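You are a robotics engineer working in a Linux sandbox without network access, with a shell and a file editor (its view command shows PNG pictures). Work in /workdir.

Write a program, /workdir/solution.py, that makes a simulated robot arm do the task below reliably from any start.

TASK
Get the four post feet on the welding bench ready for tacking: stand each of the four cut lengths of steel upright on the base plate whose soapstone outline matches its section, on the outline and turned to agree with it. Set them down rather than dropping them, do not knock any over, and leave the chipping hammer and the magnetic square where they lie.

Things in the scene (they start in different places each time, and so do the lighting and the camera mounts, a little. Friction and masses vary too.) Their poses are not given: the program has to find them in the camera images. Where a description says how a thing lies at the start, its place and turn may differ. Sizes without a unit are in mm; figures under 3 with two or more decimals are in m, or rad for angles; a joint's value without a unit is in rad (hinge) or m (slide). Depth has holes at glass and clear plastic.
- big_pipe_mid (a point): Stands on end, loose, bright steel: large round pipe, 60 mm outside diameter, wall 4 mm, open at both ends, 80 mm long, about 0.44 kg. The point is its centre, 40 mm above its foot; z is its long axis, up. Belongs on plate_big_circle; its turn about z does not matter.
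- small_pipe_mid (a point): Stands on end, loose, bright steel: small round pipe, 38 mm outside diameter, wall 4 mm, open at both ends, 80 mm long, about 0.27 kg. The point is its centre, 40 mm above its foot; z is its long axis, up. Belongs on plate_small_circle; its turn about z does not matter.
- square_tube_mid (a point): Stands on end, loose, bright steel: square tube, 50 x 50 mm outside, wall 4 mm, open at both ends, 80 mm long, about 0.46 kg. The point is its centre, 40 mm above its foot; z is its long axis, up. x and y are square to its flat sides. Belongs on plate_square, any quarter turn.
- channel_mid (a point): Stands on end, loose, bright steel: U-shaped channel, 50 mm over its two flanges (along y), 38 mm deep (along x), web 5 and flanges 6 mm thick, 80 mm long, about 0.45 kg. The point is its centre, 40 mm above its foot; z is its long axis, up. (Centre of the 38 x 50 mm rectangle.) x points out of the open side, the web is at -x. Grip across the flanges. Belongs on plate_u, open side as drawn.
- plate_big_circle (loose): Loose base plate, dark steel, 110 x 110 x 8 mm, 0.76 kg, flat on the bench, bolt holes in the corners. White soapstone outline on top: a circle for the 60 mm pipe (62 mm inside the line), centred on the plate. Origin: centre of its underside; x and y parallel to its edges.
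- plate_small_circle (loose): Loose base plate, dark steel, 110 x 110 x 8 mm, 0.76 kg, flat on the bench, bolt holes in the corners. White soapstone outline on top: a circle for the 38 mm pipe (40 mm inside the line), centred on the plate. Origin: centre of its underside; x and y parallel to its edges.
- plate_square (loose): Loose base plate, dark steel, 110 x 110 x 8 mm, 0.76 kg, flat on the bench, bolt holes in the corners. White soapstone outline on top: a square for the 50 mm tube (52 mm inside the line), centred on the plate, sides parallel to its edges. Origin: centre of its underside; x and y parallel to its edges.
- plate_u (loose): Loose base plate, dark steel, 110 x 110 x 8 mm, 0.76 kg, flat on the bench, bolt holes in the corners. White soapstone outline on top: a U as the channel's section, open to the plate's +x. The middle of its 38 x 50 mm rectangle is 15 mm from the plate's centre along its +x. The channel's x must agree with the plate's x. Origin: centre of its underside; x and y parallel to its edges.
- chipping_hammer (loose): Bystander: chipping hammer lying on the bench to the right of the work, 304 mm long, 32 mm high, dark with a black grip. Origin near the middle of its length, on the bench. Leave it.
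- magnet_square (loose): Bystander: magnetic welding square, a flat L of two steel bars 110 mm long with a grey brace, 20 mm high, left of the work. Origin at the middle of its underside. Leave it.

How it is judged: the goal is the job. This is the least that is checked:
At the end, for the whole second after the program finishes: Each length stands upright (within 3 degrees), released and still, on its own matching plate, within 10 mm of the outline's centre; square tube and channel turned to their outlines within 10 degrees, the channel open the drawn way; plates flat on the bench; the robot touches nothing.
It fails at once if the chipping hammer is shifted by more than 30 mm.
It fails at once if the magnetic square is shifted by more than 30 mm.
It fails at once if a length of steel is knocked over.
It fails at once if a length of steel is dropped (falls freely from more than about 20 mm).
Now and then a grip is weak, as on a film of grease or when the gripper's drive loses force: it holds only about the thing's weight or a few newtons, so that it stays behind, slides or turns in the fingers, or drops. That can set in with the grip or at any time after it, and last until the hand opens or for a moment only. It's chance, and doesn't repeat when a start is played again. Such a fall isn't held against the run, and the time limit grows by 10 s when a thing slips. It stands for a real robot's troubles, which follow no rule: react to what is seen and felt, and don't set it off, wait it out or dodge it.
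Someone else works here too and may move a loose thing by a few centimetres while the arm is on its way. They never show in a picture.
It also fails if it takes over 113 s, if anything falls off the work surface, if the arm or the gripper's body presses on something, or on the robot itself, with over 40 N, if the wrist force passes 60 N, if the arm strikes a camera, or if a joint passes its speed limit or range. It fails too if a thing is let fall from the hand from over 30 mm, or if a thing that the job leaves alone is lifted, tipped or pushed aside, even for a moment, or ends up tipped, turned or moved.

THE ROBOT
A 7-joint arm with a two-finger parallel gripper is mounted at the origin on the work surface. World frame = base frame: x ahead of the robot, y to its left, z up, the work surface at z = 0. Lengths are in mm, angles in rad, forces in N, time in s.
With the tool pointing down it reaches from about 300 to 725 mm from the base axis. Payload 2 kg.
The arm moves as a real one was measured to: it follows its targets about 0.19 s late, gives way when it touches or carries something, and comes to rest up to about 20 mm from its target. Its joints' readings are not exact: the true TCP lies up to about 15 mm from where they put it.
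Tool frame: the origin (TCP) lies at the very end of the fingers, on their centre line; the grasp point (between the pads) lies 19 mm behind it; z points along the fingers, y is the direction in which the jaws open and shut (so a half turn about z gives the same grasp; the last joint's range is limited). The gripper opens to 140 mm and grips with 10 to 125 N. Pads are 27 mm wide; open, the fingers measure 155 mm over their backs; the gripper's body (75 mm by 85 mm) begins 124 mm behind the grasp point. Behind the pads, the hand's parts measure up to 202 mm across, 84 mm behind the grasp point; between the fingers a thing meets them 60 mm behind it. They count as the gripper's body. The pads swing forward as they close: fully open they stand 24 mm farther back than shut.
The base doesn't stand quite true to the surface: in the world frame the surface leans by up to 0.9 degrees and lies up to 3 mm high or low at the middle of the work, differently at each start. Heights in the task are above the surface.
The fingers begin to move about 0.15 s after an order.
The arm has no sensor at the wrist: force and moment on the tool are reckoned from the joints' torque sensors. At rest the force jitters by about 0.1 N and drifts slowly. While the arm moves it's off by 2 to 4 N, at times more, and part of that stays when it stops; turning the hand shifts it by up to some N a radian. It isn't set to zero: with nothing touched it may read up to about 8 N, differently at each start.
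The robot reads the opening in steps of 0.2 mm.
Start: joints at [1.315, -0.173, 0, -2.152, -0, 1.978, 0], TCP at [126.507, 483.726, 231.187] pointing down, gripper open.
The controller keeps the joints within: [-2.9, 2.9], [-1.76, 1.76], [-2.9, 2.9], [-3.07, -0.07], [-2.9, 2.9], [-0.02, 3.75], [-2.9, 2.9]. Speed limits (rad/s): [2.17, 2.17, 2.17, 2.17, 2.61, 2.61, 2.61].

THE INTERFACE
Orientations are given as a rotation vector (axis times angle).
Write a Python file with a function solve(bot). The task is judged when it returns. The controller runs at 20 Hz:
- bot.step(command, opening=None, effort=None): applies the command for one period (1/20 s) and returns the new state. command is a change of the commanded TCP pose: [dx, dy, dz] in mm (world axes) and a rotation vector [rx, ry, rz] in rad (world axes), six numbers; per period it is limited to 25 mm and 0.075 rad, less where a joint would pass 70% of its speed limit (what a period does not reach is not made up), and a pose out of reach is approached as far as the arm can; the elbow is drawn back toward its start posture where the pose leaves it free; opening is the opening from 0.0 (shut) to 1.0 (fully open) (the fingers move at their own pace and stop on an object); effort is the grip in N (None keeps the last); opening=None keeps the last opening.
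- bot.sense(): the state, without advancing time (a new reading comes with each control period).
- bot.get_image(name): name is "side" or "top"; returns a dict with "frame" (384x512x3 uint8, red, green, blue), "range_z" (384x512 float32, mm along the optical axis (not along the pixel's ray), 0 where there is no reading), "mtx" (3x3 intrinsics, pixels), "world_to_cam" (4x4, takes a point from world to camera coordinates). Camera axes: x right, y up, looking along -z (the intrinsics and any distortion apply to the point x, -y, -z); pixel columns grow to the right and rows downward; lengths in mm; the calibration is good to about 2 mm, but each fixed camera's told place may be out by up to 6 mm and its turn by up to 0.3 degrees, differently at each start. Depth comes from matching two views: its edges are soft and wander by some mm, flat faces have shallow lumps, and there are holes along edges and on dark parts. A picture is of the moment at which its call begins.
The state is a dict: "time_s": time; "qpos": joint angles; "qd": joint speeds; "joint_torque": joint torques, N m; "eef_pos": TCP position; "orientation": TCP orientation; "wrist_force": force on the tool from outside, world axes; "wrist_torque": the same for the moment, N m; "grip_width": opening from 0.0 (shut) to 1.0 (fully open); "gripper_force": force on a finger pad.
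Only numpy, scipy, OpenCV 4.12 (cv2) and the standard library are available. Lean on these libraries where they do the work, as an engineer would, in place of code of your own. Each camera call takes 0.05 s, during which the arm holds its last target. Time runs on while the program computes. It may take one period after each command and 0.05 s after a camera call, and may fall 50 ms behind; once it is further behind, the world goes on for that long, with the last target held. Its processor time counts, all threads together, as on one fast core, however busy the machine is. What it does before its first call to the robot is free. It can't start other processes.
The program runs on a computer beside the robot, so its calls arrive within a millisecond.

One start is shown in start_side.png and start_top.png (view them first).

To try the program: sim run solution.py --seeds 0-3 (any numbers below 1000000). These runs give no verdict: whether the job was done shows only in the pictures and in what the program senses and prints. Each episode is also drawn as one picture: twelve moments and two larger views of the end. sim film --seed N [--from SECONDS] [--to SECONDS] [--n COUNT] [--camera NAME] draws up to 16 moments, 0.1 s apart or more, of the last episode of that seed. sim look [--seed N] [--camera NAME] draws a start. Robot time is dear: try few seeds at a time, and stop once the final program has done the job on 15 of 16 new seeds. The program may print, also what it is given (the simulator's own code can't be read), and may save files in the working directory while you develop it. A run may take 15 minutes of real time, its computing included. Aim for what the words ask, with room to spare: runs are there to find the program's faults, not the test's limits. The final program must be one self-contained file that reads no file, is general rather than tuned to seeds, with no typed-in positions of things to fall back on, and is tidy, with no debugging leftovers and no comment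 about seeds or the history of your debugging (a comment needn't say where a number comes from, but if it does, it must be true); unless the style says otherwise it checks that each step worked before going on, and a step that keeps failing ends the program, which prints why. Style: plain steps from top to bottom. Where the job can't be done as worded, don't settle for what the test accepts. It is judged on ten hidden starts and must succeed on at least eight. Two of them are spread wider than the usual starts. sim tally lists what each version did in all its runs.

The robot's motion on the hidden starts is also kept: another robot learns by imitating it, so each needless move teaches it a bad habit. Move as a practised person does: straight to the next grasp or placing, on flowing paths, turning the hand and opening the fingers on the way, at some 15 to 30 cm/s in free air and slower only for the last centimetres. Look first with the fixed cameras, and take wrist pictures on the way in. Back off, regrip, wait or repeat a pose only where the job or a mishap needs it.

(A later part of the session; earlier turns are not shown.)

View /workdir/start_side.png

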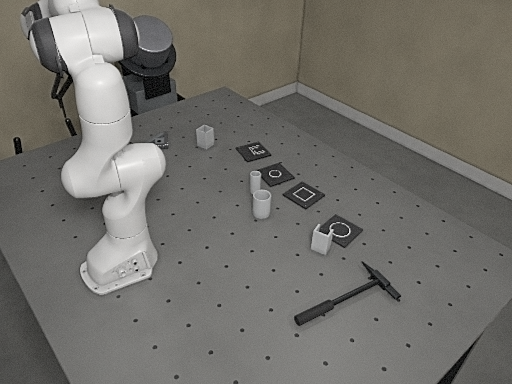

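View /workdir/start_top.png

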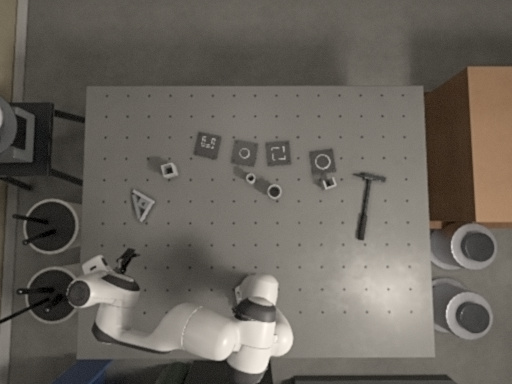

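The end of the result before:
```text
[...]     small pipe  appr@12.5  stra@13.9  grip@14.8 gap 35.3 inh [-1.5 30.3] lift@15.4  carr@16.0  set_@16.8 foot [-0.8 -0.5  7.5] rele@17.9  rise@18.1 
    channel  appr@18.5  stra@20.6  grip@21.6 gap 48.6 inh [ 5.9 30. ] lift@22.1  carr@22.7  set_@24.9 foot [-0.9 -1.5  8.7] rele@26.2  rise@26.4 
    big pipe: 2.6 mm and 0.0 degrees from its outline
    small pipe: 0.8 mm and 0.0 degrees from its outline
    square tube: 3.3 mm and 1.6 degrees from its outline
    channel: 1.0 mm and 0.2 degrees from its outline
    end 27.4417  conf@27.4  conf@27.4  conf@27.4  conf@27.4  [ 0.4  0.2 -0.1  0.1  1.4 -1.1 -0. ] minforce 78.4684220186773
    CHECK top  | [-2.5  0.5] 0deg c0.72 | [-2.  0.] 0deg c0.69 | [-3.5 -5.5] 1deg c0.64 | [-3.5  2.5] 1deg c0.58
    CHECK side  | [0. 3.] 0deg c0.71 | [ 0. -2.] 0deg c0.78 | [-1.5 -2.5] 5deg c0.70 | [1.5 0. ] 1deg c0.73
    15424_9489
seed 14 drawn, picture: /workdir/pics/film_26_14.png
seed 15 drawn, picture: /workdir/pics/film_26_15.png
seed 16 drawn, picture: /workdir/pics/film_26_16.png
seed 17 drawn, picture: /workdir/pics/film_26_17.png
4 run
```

```bash
cd /workdir && python3 lg.py 9486 14.4 16.6; python3 lg.py 9484 30.9 32.8;  python3 lg.py 9484 3.8 6.0; python3 lg.py 9483 7.8 9.6; cat lg.py
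```

```text
14.40 carry pos [ 419.8 -262.2   54.5] lead-pos [62.0 35.8 -0.7] trim [ 1.3 -2.1 -0.3] tilt [ 0.7 -1.7] off [-3.1  6.2  3.6] F [-0.5  0.8 -2.1] g 48.6 80
14.45 carry pos [ 425.2 -259.1   54.4] lead-pos [63.6 36.8 -0.5] trim [ 1.5 -2.0 -0.4] tilt [ 0.7 -1.7] off [-3.2  6.2  3.6] F [-0.9  0.1 -3.1] g 48.6 80
14.55 carry pos [ 436.4 -252.3   54.7] lead-pos [66.5 38.4 -0.8] trim [ 1.7 -1.9 -0.4] tilt [ 0.7 -1.6] off [-3.6  6.2  3.8] F [-0.5  0.9 -2.8] g 48.6 80
14.60 carry pos [ 442.1 -249.0   54.8] lead-pos [67.8 39.2 -0.9] trim [ 1.9 -1.8 -0.4] tilt [ 0.8 -1.6] off [-3.7  6.2  3.8] F [-0.6  1.0 -1.9] g 48.6 80
14.65 set_d pos [ 447.5 -245.8   54.8] lead-pos [63.8 35.9 -1.0] trim [ 2.1 -1.7 -0.4] tilt [ 0.8 -1.6] off [-3.8  6.2  3.8] F [-1.9  1.0 -1.9] g 48.6 80
14.75 set_d pos [ 458.8 -238.9   55.2] lead-pos [51.7 28.8 -1.4] trim [ 2.5 -1.4 -0.5] tilt [ 0.8 -1.6] off [-4.1  6.2  4.0] F [-1.0  1.0 -1.6] g 48.6 80
14.80 set_d pos [ 464.6 -235.6   55.3] lead-pos [46.0 25.4 -1.5] trim [ 3.2 -1.1 -0.5] tilt [ 0.9 -1.6] off [-4.2  6.2  4.1] F [-0.3  0.5 -1.7] g 48.6 80
14.85 set_d pos [ 470.0 -232.3   55.3] lead-pos [40.5 22.1 -3.7] trim [ 4.0 -0.7 -0.6] tilt [ 0.9 -1.6] off [-4.3  6.2  4.1] F [-1.0  0.6 -0.7] g 48.6 80
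14.95 set_d pos [ 481.6 -225.5   55.5] lead-pos [29.1 15.7 -5.3] trim [ 4.9 -0.2 -0.6] tilt [ 0.9 -1.6] off [-4.6  6.2  4.2] F [-0.8  1.8 -1.0] g 48.6 80
15.00 set_d pos [ 487.4 -222.2   55.5] lead-pos [23.3 12.4 -6.6] trim [ 5.7  0.3 -0.7] tilt [ 0.9 -1.6] off [-4.7  6.2  4.2] F [ 0.2  2.2 -2.1] g 48.6 80
15.05 set_d pos [ 492.9 -219.0   55.3] lead-pos [17.8  9.2 -7.9] trim [ 6.5  0.7 -0.7] tilt [ 1.0 -1.6] off [-4.8  6.2  4.2] F [-0.4  1.8 -2.1] g 48.6 80
15.15 set_d pos [ 504.3 -212.9   54.7] lead-pos [  6.7   3.2 -10.1] trim [ 6.9  0.9 -0.8] tilt [ 1.0 -1.6] off [-4.9  6.2  4.2] F [-1.1  1.1 -1.5] g 48.6 80
15.20 set_d pos [ 509.9 -210.2   54.2] lead-pos [  1.1   0.4 -11.0] trim [ 7.1  1.0 -0.8] tilt [ 1.1 -1.7] off [-5.0  6.2  4.3] F [-0.6  2.2 -1.5] g 48.6 80
15.25 set_d pos [ 514.9 -207.7   53.2] lead-pos [ -4.0  -2.1 -11.3] trim [ 7.1  1.0 -0.9] tilt [ 1.2 -1.7] off [-5.0  6.2  4.3] F [ 0.4  2.5 -1.7] g 48.6 80
15.35 set_d pos [ 519.9 -205.1   49.4] lead-pos [-9.0 -4.8 -9.0] trim [ 6.8  0.9 -0.9] tilt [ 1.0 -1.6] off [-5.3  6.0  4.3] F [ 1.1  3.0 -2.3] g 48.6 80
15.40 set_d pos [ 519.7 -204.9   47.0] lead-pos [-8.8 -4.9 -6.6] trim [ 6.5  0.7 -1.0] tilt [ 0.9 -1.5] off [-5.3  6.0  4.3] F [ 0.4  1.7 -2.6] g 48.6 80
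15.45 set_d pos [ 518.4 -205.4   44.9] lead-pos [-7.5 -4.4 -4.4] trim [ 6.2  0.5 -0.9] tilt [ 0.6 -1.5] off [-5.3  6.0  4.4] F [-0.3  2.3 -2.9] g 48.6 80
15.55 set_d pos [ 514.8 -208.1   41.8] lead-pos [-3.9 -1.6 -1.4] trim [ 6.0  0.4 -0.9] tilt [ 0.5 -1.4] off [-5.5  5.7  4.4] F [-0.8  2.0 -2.3] g 48.6 80
15.60 set_d pos [ 513.4 -209.7   40.8] lead-pos [-2.5 -0.0 -0.4] trim [ 5.8  0.3 -0.8] tilt [ 0.5 -1.4] off [-5.4  5.7  4.4] F [-1.0  1.8 -2.8] g 48.6 80
15.65 set_d pos [ 512.5 -211.1   40.2] lead-pos [-1.6  1.4  0.3] trim [ 5.7  0.3 -0.8] tilt [ 0.5 -1.4] off [-5.4  5.7  4.4] F [-0.9  1.9 -1.7] g 48.6 80
15.75 set_d pos [ 511.8 -212.6   39.7] lead-pos [-1.0  3.1 -2.1] trim [ 5.7  0.4 -0.8] tilt [ 0.5 -1.5] off [-5.5  5.4  4.5] F [-0.9  1.9 -1.7] g 48.6 80
15.80 set_d pos [ 511.9 -212.4   39.7] lead-pos [-1.2  2.9 -3.5] trim [ 5.7  0.5 -0.7] tilt [ 0.6 -1.5] off [-5.5  5.4  4.5] F [-0.8  2.0 -1.5] g 48.6 80
15.85 set_d pos [ 512.3 -211.8   39.7] lead-pos [-1.6  2.4 -4.9] trim [ 5.6  0.6 -0.7] tilt [ 0.6 -1.5] off [-5.5  5.4  4.5] F [-1.0  2.1 -1.8] g 48.6 80
15.90 set_d pos [ 513.0 -211.0   39.8] lead-pos [-2.2  1.5 -6.3] trim [ 5.6  0.7 -0.7] tilt [ 0.7 -1.4] off [-5.5  5.4  4.5] F [-0.8  1.9 -1.4] g 48.6 80
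15.95 set_d pos [ 513.7 -210.0   39.7] lead-pos [-2.9  0.5 -7.7] trim [ 5.5  0.7 -0.7] tilt [ 0.7 -1.4] off [-5.6  5.4  4.5] F [-0.9  1.4 -1.4] g 48.6 80
16.00 set_d pos [ 514.3 -209.1   39.4] lead-pos [-3.5 -0.4 -8.8] trim [ 5.4  0.7 -0.7] tilt [ 0.8 -1.4] off [-5.6  5.4  4.5] F [-0.9  1.3 -1.5] g 48.6 80
16.05 set_d pos [ 514.6 -208.5   39.1] lead-pos [-3.9 -0.9 -9.9] trim [ 5.3  0.7 -0.6] tilt [ 0.9 -1.4] off [-5.6  5.4  4.5] F [-2.2  1.9  2.5] g 48.6 81
16.10 relea pos [ 515.1 -208.6   39.1] lead-pos [-0.4  0.0 -0.0] trim [ 5.3  0.7 -0.6] tilt [ 1.0 -1.4] off [-5.6  5.4  4.4] F [-1.5  1.5  1.6] g 48.6 80
16.15 relea pos [ 515.1 -208.6   39.1] lead-pos [-0.5  0.1 -0.0] trim [ 5.3  0.7 -0.6] tilt [ 1.0 -1.4] off [-5.6  5.4  4.4] F [-1.4  1.9  2.7] g 48.6 80
16.20 relea pos [ 515.1 -208.6   39.1] lead-pos [-0.5  0.1 -0.0] trim [ 5.3  0.7 -0.7] tilt [ 1.0 -1.4] off [-5.6  5.4  4.4] F [-1.4  1.2  2.9] g 48.6 80
16.25 relea pos [ 515.1 -208.5   38.9] lead-pos [-0.5 -0.0  0.2] trim [ 5.2  0.7 -0.7] tilt [ 1.0 -1.4] off [-5.6  5.4  4.4] F [-1.2  1.4  2.4] g 55.8 0
16.35 rise pos [ 515.7 -208.1   39.2] lead-pos [-1.1 -0.5 18.3] trim [ 5.2  0.7 -0.6] tilt [ 1.0 -1.4] off [-5.6  5.4  4.5] F [-0.9  1.4  2.5] g 71.9 0
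16.40 rise pos [ 516.1 -207.9   39.4] lead-pos [-1.5 -0.7 27.3] trim [ 5.2  0.7 -0.6] tilt [ 1.1 -1.4] off [-5.6  5.4  4.5] F [-1.0  1.7  2.3] g 79.8 0
16.45 rise pos [ 516.6 -207.8   39.8] lead-pos [-2.0 -0.8 36.1] trim [ 5.1  0.6 -0.7] tilt [ 1.1 -1.4] off [-5.6  5.4  4.5] F [-0.8  1.9  2.0] g 80.5 0
16.55 rise pos [ 517.0 -207.8   42.0] lead-pos [-2.4 -0.8 52.3] trim [ 5.0  0.6 -0.7] tilt [ 0.9 -1.3] off [-5.5  5.4  4.5] F [-0.7  1.9  1.5] g 82.0 0
16.60 rise pos [ 517.6 -208.0   44.2] lead-pos [-2.9 -0.6 59.4] trim [ 5.0  0.6 -0.7] tilt [ 0.8 -1.3] off [-5.5  5.4  4.5] F [-0.8  1.5  1.0] g 82.0 0
30.91 set_d pos [ 573.2 -328.2  143.4] lead-pos [  3.9 -62.8  -8.3] trim [ 0.5  1.1 -0.6] tilt [ 0.6 -0.9] off [-4.7 15.4 -4.4] F [ 0.1 -1.4  0.2] g 34.8 78
30.96 set_d pos [ 573.1 -337.7  143.4] lead-pos [  4.0 -53.3 -15.8] trim [ 0.6  1.1 -0.6] tilt [ 0.6 -0.9] off [-4.5 15.5 -4.4] F [-0.3 -1.1  0.3] g 34.8 78
31.06 set_d pos [ 573.3 -358.0  143.4] lead-pos [  3.7 -33.0 -30.9] trim [ 0.7  1.0 -0.6] tilt [ 0.5 -0.9] off [-4.0 15.7 -4.4] F [-0.5 -1.0 -0.2] g 34.8 78
31.11 set_d pos [ 573.4 -367.5  142.9] lead-pos [  3.6 -23.5 -37.8] trim [ 0.8  0.9 -0.6] tilt [ 0.5 -1.0] off [-3.8 15.8 -4.4] F [-1.3 -0.3  1.0] g 34.8 78
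31.16 set_d pos [ 574.2 -376.3  141.3] lead-pos [  2.8 -14.6 -43.7] trim [ 1.0  0.8 -0.6] tilt [ 0.6 -1.1] off [-3.6 15.8 -4.5] F [-0.8 -1.3  1.0] g 34.8 78
31.26 set_d pos [ 573.5 -388.2  133.0] lead-pos [  3.5  -2.7 -50.4] trim [ 1.1  0.7 -0.6] tilt [ 0.4 -1.2] off [-3.2 15.7 -4.5] F [-0.4 -2.4  0.5] g 34.8 78
31.31 set_d pos [ 572.7 -390.9  126.9] lead-pos [  4.4  -0.1 -51.9] trim [ 1.2  0.7 -0.6] tilt [ 0.2 -1.1] off [-3.2 15.7 -4.5] F [-0.2 -2.1  1.5] g 34.8 78
31.36 set_d pos [ 572.7 -392.2  120.0] lead-pos [  4.4   1.3 -52.5] trim [ 1.4  0.7 -0.6] tilt [ 0.1 -1.1] off [-3.2 15.7 -4.5] F [-0.4 -1.6  1.2] g 34.8 78
31.46 set_d pos [ 575.5 -392.7  104.3] lead-pos [  1.2   1.8 -47.6] trim [ 1.5  0.8 -0.6] tilt [ 0.0 -1.1] off [-2.9 15.3 -4.4] F [ 0.2 -1.4  0.1] g 34.8 78
31.51 set_d pos [ 576.7 -391.9   96.3] lead-pos [  0.0   1.0 -42.4] trim [ 1.6  0.8 -0.6] tilt [-0.0 -1.1] off [-3.0 15.2 -4.4] F [ 0.0 -2.0  0.7] g 34.8 78
31.56 set_d pos [ 578.0 -391.1   88.4] lead-pos [ -1.2   0.2 -36.3] trim [ 1.6  0.8 -0.6] tilt [-0.0 -1.2] off [-3.1 15.2 -4.4] F [ 0.2 -1.7  0.9] g 34.8 78
31.66 set_d pos [ 579.0 -389.7   72.4] lead-pos [ -2.3  -1.2 -23.1] trim [ 1.5  0.8 -0.6] tilt [-0.0 -1.2] off [-3.0 14.8 -4.3] F [-0.1 -1.0 -1.5] g 34.8 78
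31.71 set_d pos [ 578.4 -389.1   65.5] lead-pos [ -1.7  -1.8 -17.6] trim [ 1.5  0.8 -0.5] tilt [-0.1 -1.1] off [-3.1 14.7 -4.3] F [-0.4 -0.9 -0.8] g 34.8 78
31.76 set_d pos [ 577.6 -389.0   59.7] lead-pos [ -0.9  -1.9 -13.2] trim [ 1.4  0.7 -0.4] tilt [-0.1 -1.1] off [-3.2 14.6 -4.3] F [-0.7 -0.9  0.1] g 34.8 78
31.86 set_d pos [ 576.1 -389.7   51.5] lead-pos [ 0.6 -0.9 -7.9] trim [ 1.4  0.6 -0.3] tilt [-0.1 -1.0] off [-3.1 14.3 -4.3] F [-0.4 -0.8  0.1] g 34.8 78
31.91 set_d pos [ 575.5 -390.1   49.4] lead-pos [ 1.2 -0.5 -7.1] trim [ 1.5  0.6 -0.2] tilt [-0.1 -1.0] off [-3.1 14.3 -4.3] F [-0.6 -1.3  0.1] g 34.8 78
31.96 set_d pos [ 575.3 -390.4   48.3] lead-pos [ 1.4 -0.2 -7.4] trim [ 1.5  0.5 -0.1] tilt [-0.0 -0.9] off [-3.2 14.2 -4.3] F [-0.6 -1.3  0.4] g 34.8 78
32.06 set_d pos [ 576.2 -390.5   47.5] lead-pos [ 0.4 -0.1 -9.4] trim [ 1.5  0.5 -0.1] tilt [ 0.2 -0.8] off [-3.0 14.1 -4.4] F [-0.3 -1.2  0.6] g 34.8 78
32.11 set_d pos [ 576.8 -390.1   47.3] lead-pos [ -0.2  -0.4 -10.7] trim [ 1.6  0.5 -0.1] tilt [ 0.2 -0.8] off [-3.0 14.1 -4.4] F [-0.1 -1.0  1.1] g 34.8 78
32.16 set_d pos [ 577.5 -389.6   47.0] lead-pos [ -0.8  -0.9 -11.7] trim [ 1.6  0.5 -0.1] tilt [ 0.3 -0.8] off [-3.0 14.1 -4.4] F [ 0.3 -0.9  1.3] g 34.8 78
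32.21 set_d pos [ 578.0 -389.0   46.2] lead-pos [ -1.3  -1.5 -12.3] trim [ 1.5  0.4 -0.2] tilt [ 0.4 -0.7] off [-3.0 14.1 -4.4] F [ 0.3 -1.1  1.2] g 34.8 78
32.26 set_d pos [ 578.2 -388.5   44.9] lead-pos [ -1.6  -2.0 -12.4] trim [ 1.5  0.4 -0.2] tilt [ 0.4 -0.7] off [-3.1 14.1 -4.4] F [ 0.1 -1.1  1.0] g 34.8 78
32.31 set_d pos [ 578.2 -388.2   43.1] lead-pos [ -1.6  -2.4 -12.0] trim [ 1.4  0.3 -0.3] tilt [ 0.4 -0.7] off [-3.1 14.1 -4.4] F [ 0.1 -1.2  0.7] g 34.8 78
32.36 set_d pos [ 578.0 -388.0   41.0] lead-pos [ -1.4  -2.5 -11.3] trim [ 1.4  0.2 -0.4] tilt [ 0.3 -0.7] off [-3.1 14.0 -4.4] F [-0.3 -1.4  0.3] g 34.8 78
32.41 set_d pos [ 578.5 -388.2   40.7] lead-pos [ -1.9  -2.3 -12.5] trim [ 1.3  0.1 -0.4] tilt [ 0.4 -0.8] off [-3.2 14.0 -4.4] F [-0.6 -0.7  6.5] g 34.8 79
32.46 relea pos [ 578.7 -388.4   40.7] lead-pos [-0.2  0.2  0.0] trim [ 1.3  0.1 -0.4] tilt [ 0.4 -0.9] off [-3.2 14.0 -4.4] F [-1.1 -0.2  6.8] g 34.8 79
32.51 relea pos [ 578.8 -388.5   40.7] lead-pos [-0.3  0.2  0.1] trim [ 1.3  0.1 -0.4] tilt [ 0.4 -0.9] off [-3.2 14.0 -4.4] F [-1.1 -0.4  7.1] g 34.8 79
32.56 relea pos [ 578.8 -388.4   40.7] lead-pos [-0.3  0.1  0.1] trim [ 1.3  0.1 -0.4] tilt [ 0.4 -0.9] off [-3.2 14.0 -4.4] F [-1.2 -1.1  5.8] g 34.8 79
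32.61 relea pos [ 579.0 -387.9   40.4] lead-pos [-0.5 -0.3  0.3] trim [ 1.3  0.1 -0.4] tilt [ 0.3 -0.9] off [-3.2 14.0 -4.4] F [-0.1 -1.5  2.3] g 42.0 0
32.71 rise pos [ 579.7 -386.6   40.0] lead-pos [-1.2 -1.7 18.8] trim [ 1.3  0.1 -0.4] tilt [ 0.3 -0.9] off [-3.3 13.8 -4.5] F [-0.3 -1.2  2.3] g 58.1 0
32.76 rise pos [ 580.0 -386.0   39.9] lead-pos [-1.5 -2.2 27.9] trim [ 1.2  0.0 -0.4] tilt [ 0.3 -0.9] off [-3.3 13.8 -4.5] F [ 0.0 -1.0  2.7] g 66.0 0
3.81 grip pos [ 437.8   59.6   29.4] lead-pos [ 0.4  0.9  0.6] trim [ 0.2 -0.1  0.0] tilt [ 0.4 -0.7] off [-10.2   6.6  -3.4] F [-1.2 -1.0  2.4] g 64.4 0
3.86 grip pos [ 437.9   59.8   29.5] lead-pos [ 0.4  0.7  0.5] trim [ 0.2 -0.0  0.1] tilt [ 0.4 -0.7] off [-10.2   6.5  -3.4] F [-1.1 -1.0  2.3] g 58.3 0
3.91 grip pos [ 437.9   60.0   29.6] lead-pos [ 0.4  0.5  0.4] trim [ 0.2 -0.0  0.1] tilt [ 0.4 -0.7] off [-10.2   6.5  -3.4] F [-1.0 -1.0  2.2] g 52.4 0
3.96 grip pos [ 438.3   60.5   30.2] lead-pos [-0.1 -0.0 -0.2] trim [ 0.3 -0.0  0.1] tilt [ 0.5 -0.6] off [-10.2   6.5  -3.4] F [-0.0 -1.3 -1.0] g 48.8 74
4.01 grip pos [ 438.0   60.5   30.1] lead-pos [ 0.3 -0.0 -0.1] trim [ 0.3 -0.0  0.1] tilt [ 0.5 -0.6] off [-10.2   6.5  -3.4] F [-1.5 -0.8 -2.4] g 48.6 79
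4.06 lift pos [ 437.8   60.5   30.0] lead-pos [ 0.5 -0.0  3.0] trim [ 0.3 -0.0  0.1] tilt [ 0.4 -0.6] off [-10.2   6.5  -3.4] F [-1.6 -0.6  0.8] g 48.6 80
4.11 lift pos [ 437.8   60.4   30.0] lead-pos [ 0.5  0.0  6.0] trim [ 0.3 -0.0  0.1] tilt [ 0.5 -0.6] off [-10.2   6.5  -3.4] F [-1.9 -0.6  0.7] g 48.6 80
4.16 lift pos [ 437.8   60.4   30.1] lead-pos [ 0.4  0.1  8.9] trim [ 0.3 -0.0  0.1] tilt [ 0.5 -0.6] off [-10.2   6.5  -3.4] F [-1.9 -1.0 -1.6] g 49.3 47
4.21 lift pos [ 437.9   60.4   30.2] lead-pos [  0.4   0.1  11.8] trim [ 0.3 -0.0  0.1] tilt [ 0.5 -0.6] off [-10.2   6.5  -3.4] F [-2.0 -0.9 -1.1] g 49.5 28
4.26 lift pos [ 438.2   60.5   30.7] lead-pos [ 0.0 -0.0 14.3] trim [ 0.3 -0.0  0.1] tilt [ 0.5 -0.6] off [-10.2   6.5  -3.4] F [-2.4 -1.0 -1.1] g 49.5 26
4.31 lift pos [ 438.8   60.8   31.7] lead-pos [-0.6 -0.3 16.3] trim [ 0.3 -0.0  0.1] tilt [ 0.6 -0.5] off [-10.2   6.5  -3.4] F [-2.3 -1.1 -1.0] g 49.5 25
4.36 lift pos [ 439.2   61.1   33.2] lead-pos [-0.9 -0.6 17.8] trim [ 0.3 -0.0  0.1] tilt [ 0.7 -0.4] off [-10.2   6.5  -3.4] F [-2.5 -1.4 -1.1] g 49.5 24
4.41 lift pos [ 439.4   61.5   35.2] lead-pos [-1.2 -1.0 18.8] trim [ 0.3 -0.0  0.1] tilt [ 0.8 -0.3] off [-10.2   6.5  -3.4] F [-2.1 -1.9 -0.9] g 49.5 23
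4.46 lift pos [ 439.8   61.8   37.8] lead-pos [-1.5 -1.3 16.3] trim [ 0.2 -0.1  0.0] tilt [ 0.8 -0.2] off [-10.2   6.6  -3.4] F [-2.2 -1.8 -0.5] g 49.5 22
4.51 lift pos [ 440.1   62.1   40.9] lead-pos [-1.8 -1.6 13.2] trim [ 0.2 -0.1 -0.0] tilt [ 0.8 -0.2] off [-10.2   6.7  -3.4] F [-2.3 -1.6 -0.4] g 49.5 20
4.56 lift pos [ 440.3   62.4   44.3] lead-pos [-2.1 -1.9  9.7] trim [ 0.1 -0.2 -0.1] tilt [ 0.8 -0.1] off [-10.2   6.8  -3.4] F [-2.2 -1.3 -0.7] g 49.5 18
4.66 put_b pos [ 440.4   63.0   50.5] lead-pos [-2.1 -2.6 -2.6] trim [ 0.1 -0.2 -0.1] tilt [ 0.9 -0.0] off [-10.4   7.3  -4.0] F [-1.4 -1.5 -0.9] g 49.0 25
4.71 put_b pos [ 440.5   63.1   53.1] lead-pos [-2.2 -2.6 -5.2] trim [-0.0 -0.3 -0.2] tilt [ 0.9 -0.0] off [-10.4   7.4  -4.0] F [-1.8 -1.4 -1.1] g 49.0 26
4.76 put_b pos [ 440.9   63.2   54.6] lead-pos [-2.6 -2.8 -6.7] trim [-0.1 -0.4 -0.3] tilt [ 1.0  0.0] off [-10.4   7.4  -4.0] F [-1.3 -1.0 -0.7] g 49.0 26
4.86 put_b pos [ 441.0   63.5   54.5] lead-pos [-2.8 -3.0 -8.8] trim [-0.2 -0.5 -0.6] tilt [ 1.1  0.0] off [-10.3   7.8  -4.3] F [-0.6 -0.5  0.3] g 49.0 26
4.91 put_b pos [ 441.0   63.5   54.5] lead-pos [ -2.7  -3.0 -11.1] trim [-0.3 -0.6 -0.8] tilt [ 1.1 -0.0] off [-10.3   7.8  -4.3] F [-0.5 -0.5  0.6] g 49.0 26
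4.96 put_b pos [ 441.0   63.5   54.4] lead-pos [ -2.8  -3.0 -13.3] trim [-0.4 -0.7 -1.0] tilt [ 1.1 -0.0] off [-10.3   7.8  -4.3] F [-1.5 -0.4  2.7] g 49.0 26
5.01 put_b pos [ 441.0   63.6   54.4] lead-pos [ -2.8  -3.1 -15.4] trim [-0.5 -0.8 -1.2] tilt [ 1.1 -0.0] off [-10.3   7.8  -4.3] F [-1.9 -0.3  3.6] g 49.0 26
5.06 put_b pos [ 441.1   63.6   54.2] lead-pos [ -2.8  -3.1 -17.5] trim [-0.6 -0.9 -1.4] tilt [ 1.1 -0.0] off [-10.3   7.8  -4.3] F [-1.8 -0.3  3.7] g 49.0 26
5.11 put_b pos [ 441.1   63.6   53.9] lead-pos [ -2.9  -3.1 -19.4] trim [-0.7 -1.0 -1.6] tilt [ 1.2 -0.0] off [-10.3   7.8  -4.3] F [-1.7 -0.2  4.1] g 49.0 26
5.16 put_b pos [ 441.1   63.5   53.3] lead-pos [ -2.9  -3.0 -21.1] trim [-0.8 -1.1 -1.7] tilt [ 1.3 -0.0] off [-10.2   7.8  -4.3] F [-1.5 -0.2  4.4] g 49.0 27
5.21 put_b pos [ 441.1   63.4   52.4] lead-pos [ -2.8  -2.9 -22.4] trim [-0.9 -1.2 -1.8] tilt [ 1.4 -0.1] off [-10.2   7.7  -4.3] F [-1.2 -0.3  4.6] g 49.0 27
5.26 put_b pos [ 441.0   63.2   51.1] lead-pos [ -2.7  -2.7 -23.3] trim [-1.0 -1.3 -2.0] tilt [ 1.4 -0.1] off [-10.2   7.7  -4.3] F [-1.1 -0.4  4.6] g 49.0 28
5.31 put_b pos [ 440.8   63.0   49.4] lead-pos [ -2.6  -2.5 -23.9] trim [-1.1 -1.4 -2.2] tilt [ 1.5 -0.1] off [-10.2   7.6  -4.3] F [-1.1 -0.5  4.6] g 49.0 29
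5.36 put_b pos [ 440.8   62.8   47.5] lead-pos [ -2.5  -2.3 -24.2] trim [-1.2 -1.5 -2.4] tilt [ 1.5 -0.1] off [-10.2   7.5  -4.3] F [-1.3 -0.8  4.5] g 49.0 31
5.41 put_b pos [ 440.8   62.7   45.3] lead-pos [ -2.5  -2.2 -24.3] trim [-1.3 -1.5 -2.6] tilt [ 1.4 -0.1] off [-10.2   7.5  -4.3] F [-1.3 -1.1  4.9] g 49.0 33
5.46 put_b pos [ 440.8   62.5   43.0] lead-pos [ -2.5  -2.1 -24.3] trim [-1.3 -1.6 -2.8] tilt [ 1.4 -0.2] off [-10.2   7.4  -4.3] F [-1.4 -1.2  5.2] g 49.0 34
5.51 put_b pos [ 440.8   62.4   40.5] lead-pos [ -2.6  -2.0 -24.0] trim [-1.4 -1.7 -3.0] tilt [ 1.4 -0.2] off [-10.2   7.3  -4.3] F [-1.1 -1.0  5.0] g 49.3 27
5.56 put_b pos [ 440.8   62.3   37.8] lead-pos [ -2.5  -1.9 -23.5] trim [-1.5 -1.8 -3.1] tilt [ 1.3 -0.2] off [-10.2   7.3  -4.3] F [-1.5 -0.6  5.0] g 49.5 26
5.61 put_b pos [ 440.7   62.2   35.0] lead-pos [ -2.5  -1.7 -22.9] trim [-1.6 -1.8 -3.3] tilt [ 1.3 -0.2] off [-10.2   7.2  -4.3] F [-1.4 -0.2  4.5] g 49.5 26
5.66 put_b pos [ 440.7   62.1   32.1] lead-pos [ -2.4  -1.6 -22.3] trim [-1.7 -1.9 -3.5] tilt [ 1.2 -0.2] off [-10.2   7.1  -4.2] F [-0.8 -0.2  4.5] g 49.5 26
5.71 put_b pos [ 440.6   62.0   29.3] lead-pos [ -2.3  -1.5 -21.8] trim [-1.8 -1.9 -3.6] tilt [ 1.2 -0.2] off [-10.2   7.0  -4.2] F [-1.2 -0.2  4.9] g 49.5 26
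5.76 relea pos [ 440.5   61.9   26.7] lead-pos [ 0.1  0.0  2.7] trim [-1.8 -1.9 -3.6] tilt [ 1.2 -0.2] off [-10.2   7.0  -4.2] F [-1.4 -0.3  4.8] g 49.5 26
5.81 relea pos [ 440.3   61.7   24.2] lead-pos [ 0.3  0.2  5.1] trim [-1.8 -1.9 -3.5] tilt [ 1.1 -0.3] off [-10.2   6.9  -4.2] F [-0.3 -1.2  3.4] g 49.7 26
5.86 relea pos [ 439.9   61.3   23.1] lead-pos [ 0.7  0.6  6.2] trim [-1.8 -1.9 -3.4] tilt [ 1.0 -0.3] off [-10.2   6.8  -4.2] F [-2.0 -0.8  3.5] g 49.7 26
5.91 relea pos [ 439.5   61.3   23.2] lead-pos [ 1.1  0.6  6.2] trim [-1.7 -1.9 -3.1] tilt [ 0.9 -0.3] off [-10.2   6.8  -4.2] F [-1.4 -1.8  1.6] g 56.7 0
5.96 rise pos [ 439.0   61.3   23.7] lead-pos [  1.6   0.6  14.9] trim [-1.7 -1.9 -2.9] tilt [ 0.7 -0.4] off [-10.2   6.9  -4.2] F [-1.2 -1.8  1.5] g 64.9 0
7.83 set_d pos [ 567.7 -333.0  142.2] lead-pos [ 15.2 -46.6 -22.9] trim [ 1.2 -0.1 -0.3] tilt [ 1.1 -1.7] off [-3.5 13.9 -3.6] F [ 2.6  1.7 -6.2] g 48.6 80
7.88 set_d pos [ 570.2 -342.0  141.9] lead-pos [ 12.7 -37.7 -30.0] trim [ 1.2 -0.2 -0.3] tilt [ 1.1 -1.7] off [-3.3 14.0 -3.6] F [ 2.1  2.0 -5.4] g 48.6 80
7.97 set_d pos [ 576.7 -360.5  139.7] lead-pos [  6.2 -19.1 -42.9] trim [ 1.4 -0.4 -0.3] tilt [ 1.3 -1.9] off [-2.9 14.0 -3.6] F [ 4.4  1.2 -5.5] g 48.6 80
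8.03 set_d pos [ 579.4 -368.6  137.0] lead-pos [  3.5 -11.1 -47.7] trim [ 1.5 -0.5 -0.3] tilt [ 1.5 -2.1] off [-2.8 14.1 -3.7] F [ 4.6  0.8 -3.8] g 48.6 80
8.07 set_d pos [ 580.4 -374.3  132.5] lead-pos [  2.5  -5.4 -50.7] trim [ 1.5 -0.6 -0.3] tilt [ 1.4 -2.1] off [-2.6 14.1 -3.7] F [ 4.4  1.1 -3.8] g 48.6 80
8.18 set_d pos [ 579.3 -379.5  117.9] lead-pos [  3.5  -0.2 -51.0] trim [ 1.6 -0.7 -0.3] tilt [ 0.9 -2.0] off [-2.5 14.2 -4.0] F [ 3.0  1.8 -5.4] g 48.6 80
8.22 set_d pos [ 578.6 -380.1  109.9] lead-pos [  4.2   0.3 -48.4] trim [ 1.8 -0.7 -0.3] tilt [ 0.6 -1.9] off [-2.6 14.2 -3.9] F [ 2.9  1.9 -5.6] g 48.6 80
8.28 set_d pos [ 579.2 -380.2  102.0] lead-pos [  3.6   0.5 -44.0] trim [ 1.9 -0.6 -0.3] tilt [ 0.4 -1.9] off [-2.6 14.2 -3.9] F [ 2.2  1.6 -5.6] g 48.6 80
8.38 set_d pos [ 582.1 -379.6   85.6] lead-pos [  0.6  -0.0 -31.3] trim [ 2.0 -0.6 -0.3] tilt [ 0.5 -2.1] off [-2.8 14.1 -3.9] F [ 1.7  2.3 -5.0] g 48.6 80
8.43 set_d pos [ 583.0 -378.7   77.9] lead-pos [ -0.3  -0.9 -25.1] trim [ 2.0 -0.6 -0.2] tilt [ 0.5 -2.1] off [-3.0 14.1 -3.9] F [ 1.9  2.5 -5.3] g 48.6 80
8.47 set_d pos [ 583.6 -377.9   70.9] lead-pos [ -0.9  -1.7 -19.5] trim [ 2.0 -0.7 -0.2] tilt [ 0.5 -2.1] off [-3.1 14.1 -3.9] F [ 2.4  2.9 -5.1] g 48.6 80
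8.57 set_d pos [ 583.2 -376.9   59.0] lead-pos [ -0.5  -2.8 -10.4] trim [ 2.0 -0.7 -0.0] tilt [ 0.5 -2.1] off [-3.3 14.0 -3.9] F [ 2.9  3.1 -6.7] g 48.6 80
8.62 set_d pos [ 582.5 -376.7   54.9] lead-pos [ 0.2 -2.9 -7.7] trim [ 2.0 -0.8  0.1] tilt [ 0.5 -2.0] off [-3.3 14.0 -3.9] F [ 2.4  2.8 -6.3] g 48.6 80
8.68 set_d pos [ 581.8 -376.8   52.3] lead-pos [ 0.8 -2.9 -6.4] trim [ 2.0 -0.9  0.2] tilt [ 0.5 -1.9] off [-3.4 14.0 -3.8] F [ 2.3  2.6 -5.7] g 48.6 80
8.78 set_d pos [ 581.5 -377.1   50.1] lead-pos [ 1.1 -2.7 -5.6] trim [ 2.0 -1.0  0.3] tilt [ 0.7 -1.7] off [-3.3 14.1 -3.9] F [ 2.4  2.6 -5.3] g 48.6 80
8.82 set_d pos [ 581.8 -377.4   49.8] lead-pos [ 0.9 -2.4 -5.3] trim [ 2.1 -1.1  0.4] tilt [ 0.8 -1.7] off [-3.3 14.1 -3.9] F [ 2.2  2.7 -4.5] g 48.6 80
8.88 set_d pos [ 582.1 -377.9   49.6] lead-pos [ 0.5 -2.0 -5.1] trim [ 2.1 -1.2  0.4] tilt [ 0.9 -1.7] off [-3.3 14.1 -3.9] F [ 2.0  2.7 -5.0] g 48.6 80
8.97 set_d pos [ 582.7 -378.3   48.9] lead-pos [-0.0 -1.6 -7.3] trim [ 2.1 -1.3  0.4] tilt [ 1.0 -1.7] off [-3.4 13.9 -3.8] F [ 2.2  2.8 -5.3] g 48.6 80
9.03 set_d pos [ 582.9 -378.1   48.5] lead-pos [-0.2 -1.8 -8.2] trim [ 2.1 -1.3  0.4] tilt [ 1.0 -1.7] off [-3.4 13.9 -3.8] F [ 2.2  2.9 -5.1] g 48.6 80
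9.07 set_d pos [ 583.0 -377.8   47.9] lead-pos [-0.4 -2.1 -9.1] trim [ 2.1 -1.4  0.3] tilt [ 1.0 -1.7] off [-3.4 13.9 -3.8] F [ 2.3  2.5 -4.9] g 48.6 80
9.12 set_d pos [ 583.1 -377.5   47.1] lead-pos [-0.5 -2.4 -9.7] trim [ 2.1 -1.4  0.2] tilt [ 1.0 -1.7] off [-3.4 13.9 -3.8] F [ 2.3  2.6 -4.8] g 48.6 80
9.18 set_d pos [ 583.2 -377.3   46.1] lead-pos [ -0.6  -2.6 -10.0] trim [ 2.1 -1.5  0.1] tilt [ 1.0 -1.7] off [-3.4 14.0 -3.8] F [ 2.8  2.8 -4.9] g 48.6 80
9.22 set_d pos [ 583.4 -377.3   44.8] lead-pos [ -0.7  -2.6 -10.1] trim [ 2.0 -1.6  0.1] tilt [ 1.0 -1.7] off [-3.5 14.0 -3.8] F [ 2.8  2.4 -4.7] g 48.6 80
9.28 set_d pos [ 583.4 -377.5   43.2] lead-pos [-0.7 -2.4 -9.9] trim [ 2.0 -1.7  0.1] tilt [ 1.0 -1.7] off [-3.5 14.0 -3.8] F [ 2.6  2.4 -4.5] g 48.6 80
9.32 set_d pos [ 583.3 -377.8   41.4] lead-pos [-0.7 -2.1 -9.6] trim [ 2.0 -1.8  0.1] tilt [ 1.0 -1.8] off [-3.5 14.0 -3.8] F [ 2.2  2.3 -4.8] g 48.6 80
9.38 set_d pos [ 583.2 -378.1   39.6] lead-pos [-0.5 -1.8 -9.2] trim [ 2.0 -1.8  0.1] tilt [ 0.9 -1.8] off [-3.5 14.0 -3.8] F [ 1.7  2.9 -1.9] g 48.6 81
9.43 set_d pos [ 583.5 -378.4   39.5] lead-pos [ -0.8  -1.5 -10.4] trim [ 2.0 -1.9  0.1] tilt [ 1.0 -1.8] off [-3.5 14.0 -3.8] F [ 1.5  2.7 -0.1] g 48.6 80
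9.47 relea pos [ 583.7 -378.7   39.4] lead-pos [-0.2  0.3  0.1] trim [ 2.0 -1.9  0.1] tilt [ 1.0 -1.8] off [-3.5 14.0 -3.8] F [ 1.5  3.3  2.2] g 48.6 81
9.53 relea pos [ 583.7 -378.7   39.3] lead-pos [-0.3  0.3  0.1] trim [ 1.9 -1.9  0.1] tilt [ 1.0 -1.9] off [-3.5 14.0 -3.8] F [ 1.6  3.0  2.7] g 48.6 81
9.57 relea pos [ 583.7 -378.6   39.3] lead-pos [-0.2  0.1  0.2] trim [ 1.9 -1.9  0.1] tilt [ 1.0 -1.9] off [-3.5 14.0 -3.8] F [ 1.8  2.3  2.5] g 48.6 81
import pickle,sys,glob,numpy as np
from scipy.spatial.transform import Rotation as R
np.set_printoptions(suppress=True,precision=1,linewidth=220,floatmode='fixed',sign=' ')
L=pickle.load(open(glob.glob('runs/*%s/log.pkl'%sys.argv[1])[0],'rb'));a,b=map(float,sys.argv[2:4]);k=int(sys.argv[4]) if len(sys.argv)>4 else 1
for e in L[::k]:
    s=e['s']
    if a<=s['time_s']<=b:
        m=R.from_rotvec(s['orientation']).as_matrix()
        print('%.2f'%s['time_s'],e['ph'][:5],'pos',e['pos'],'lead-pos',e['lead'][:3]-e['pos'],'trim',e['trim'][:3],'tilt',np.degrees(m[:2,2]),'off',e['off'],'F',s['wrist_force'],'g %.1f %.0f'%(s['grip_width']*140,s['gripper_force']))
```

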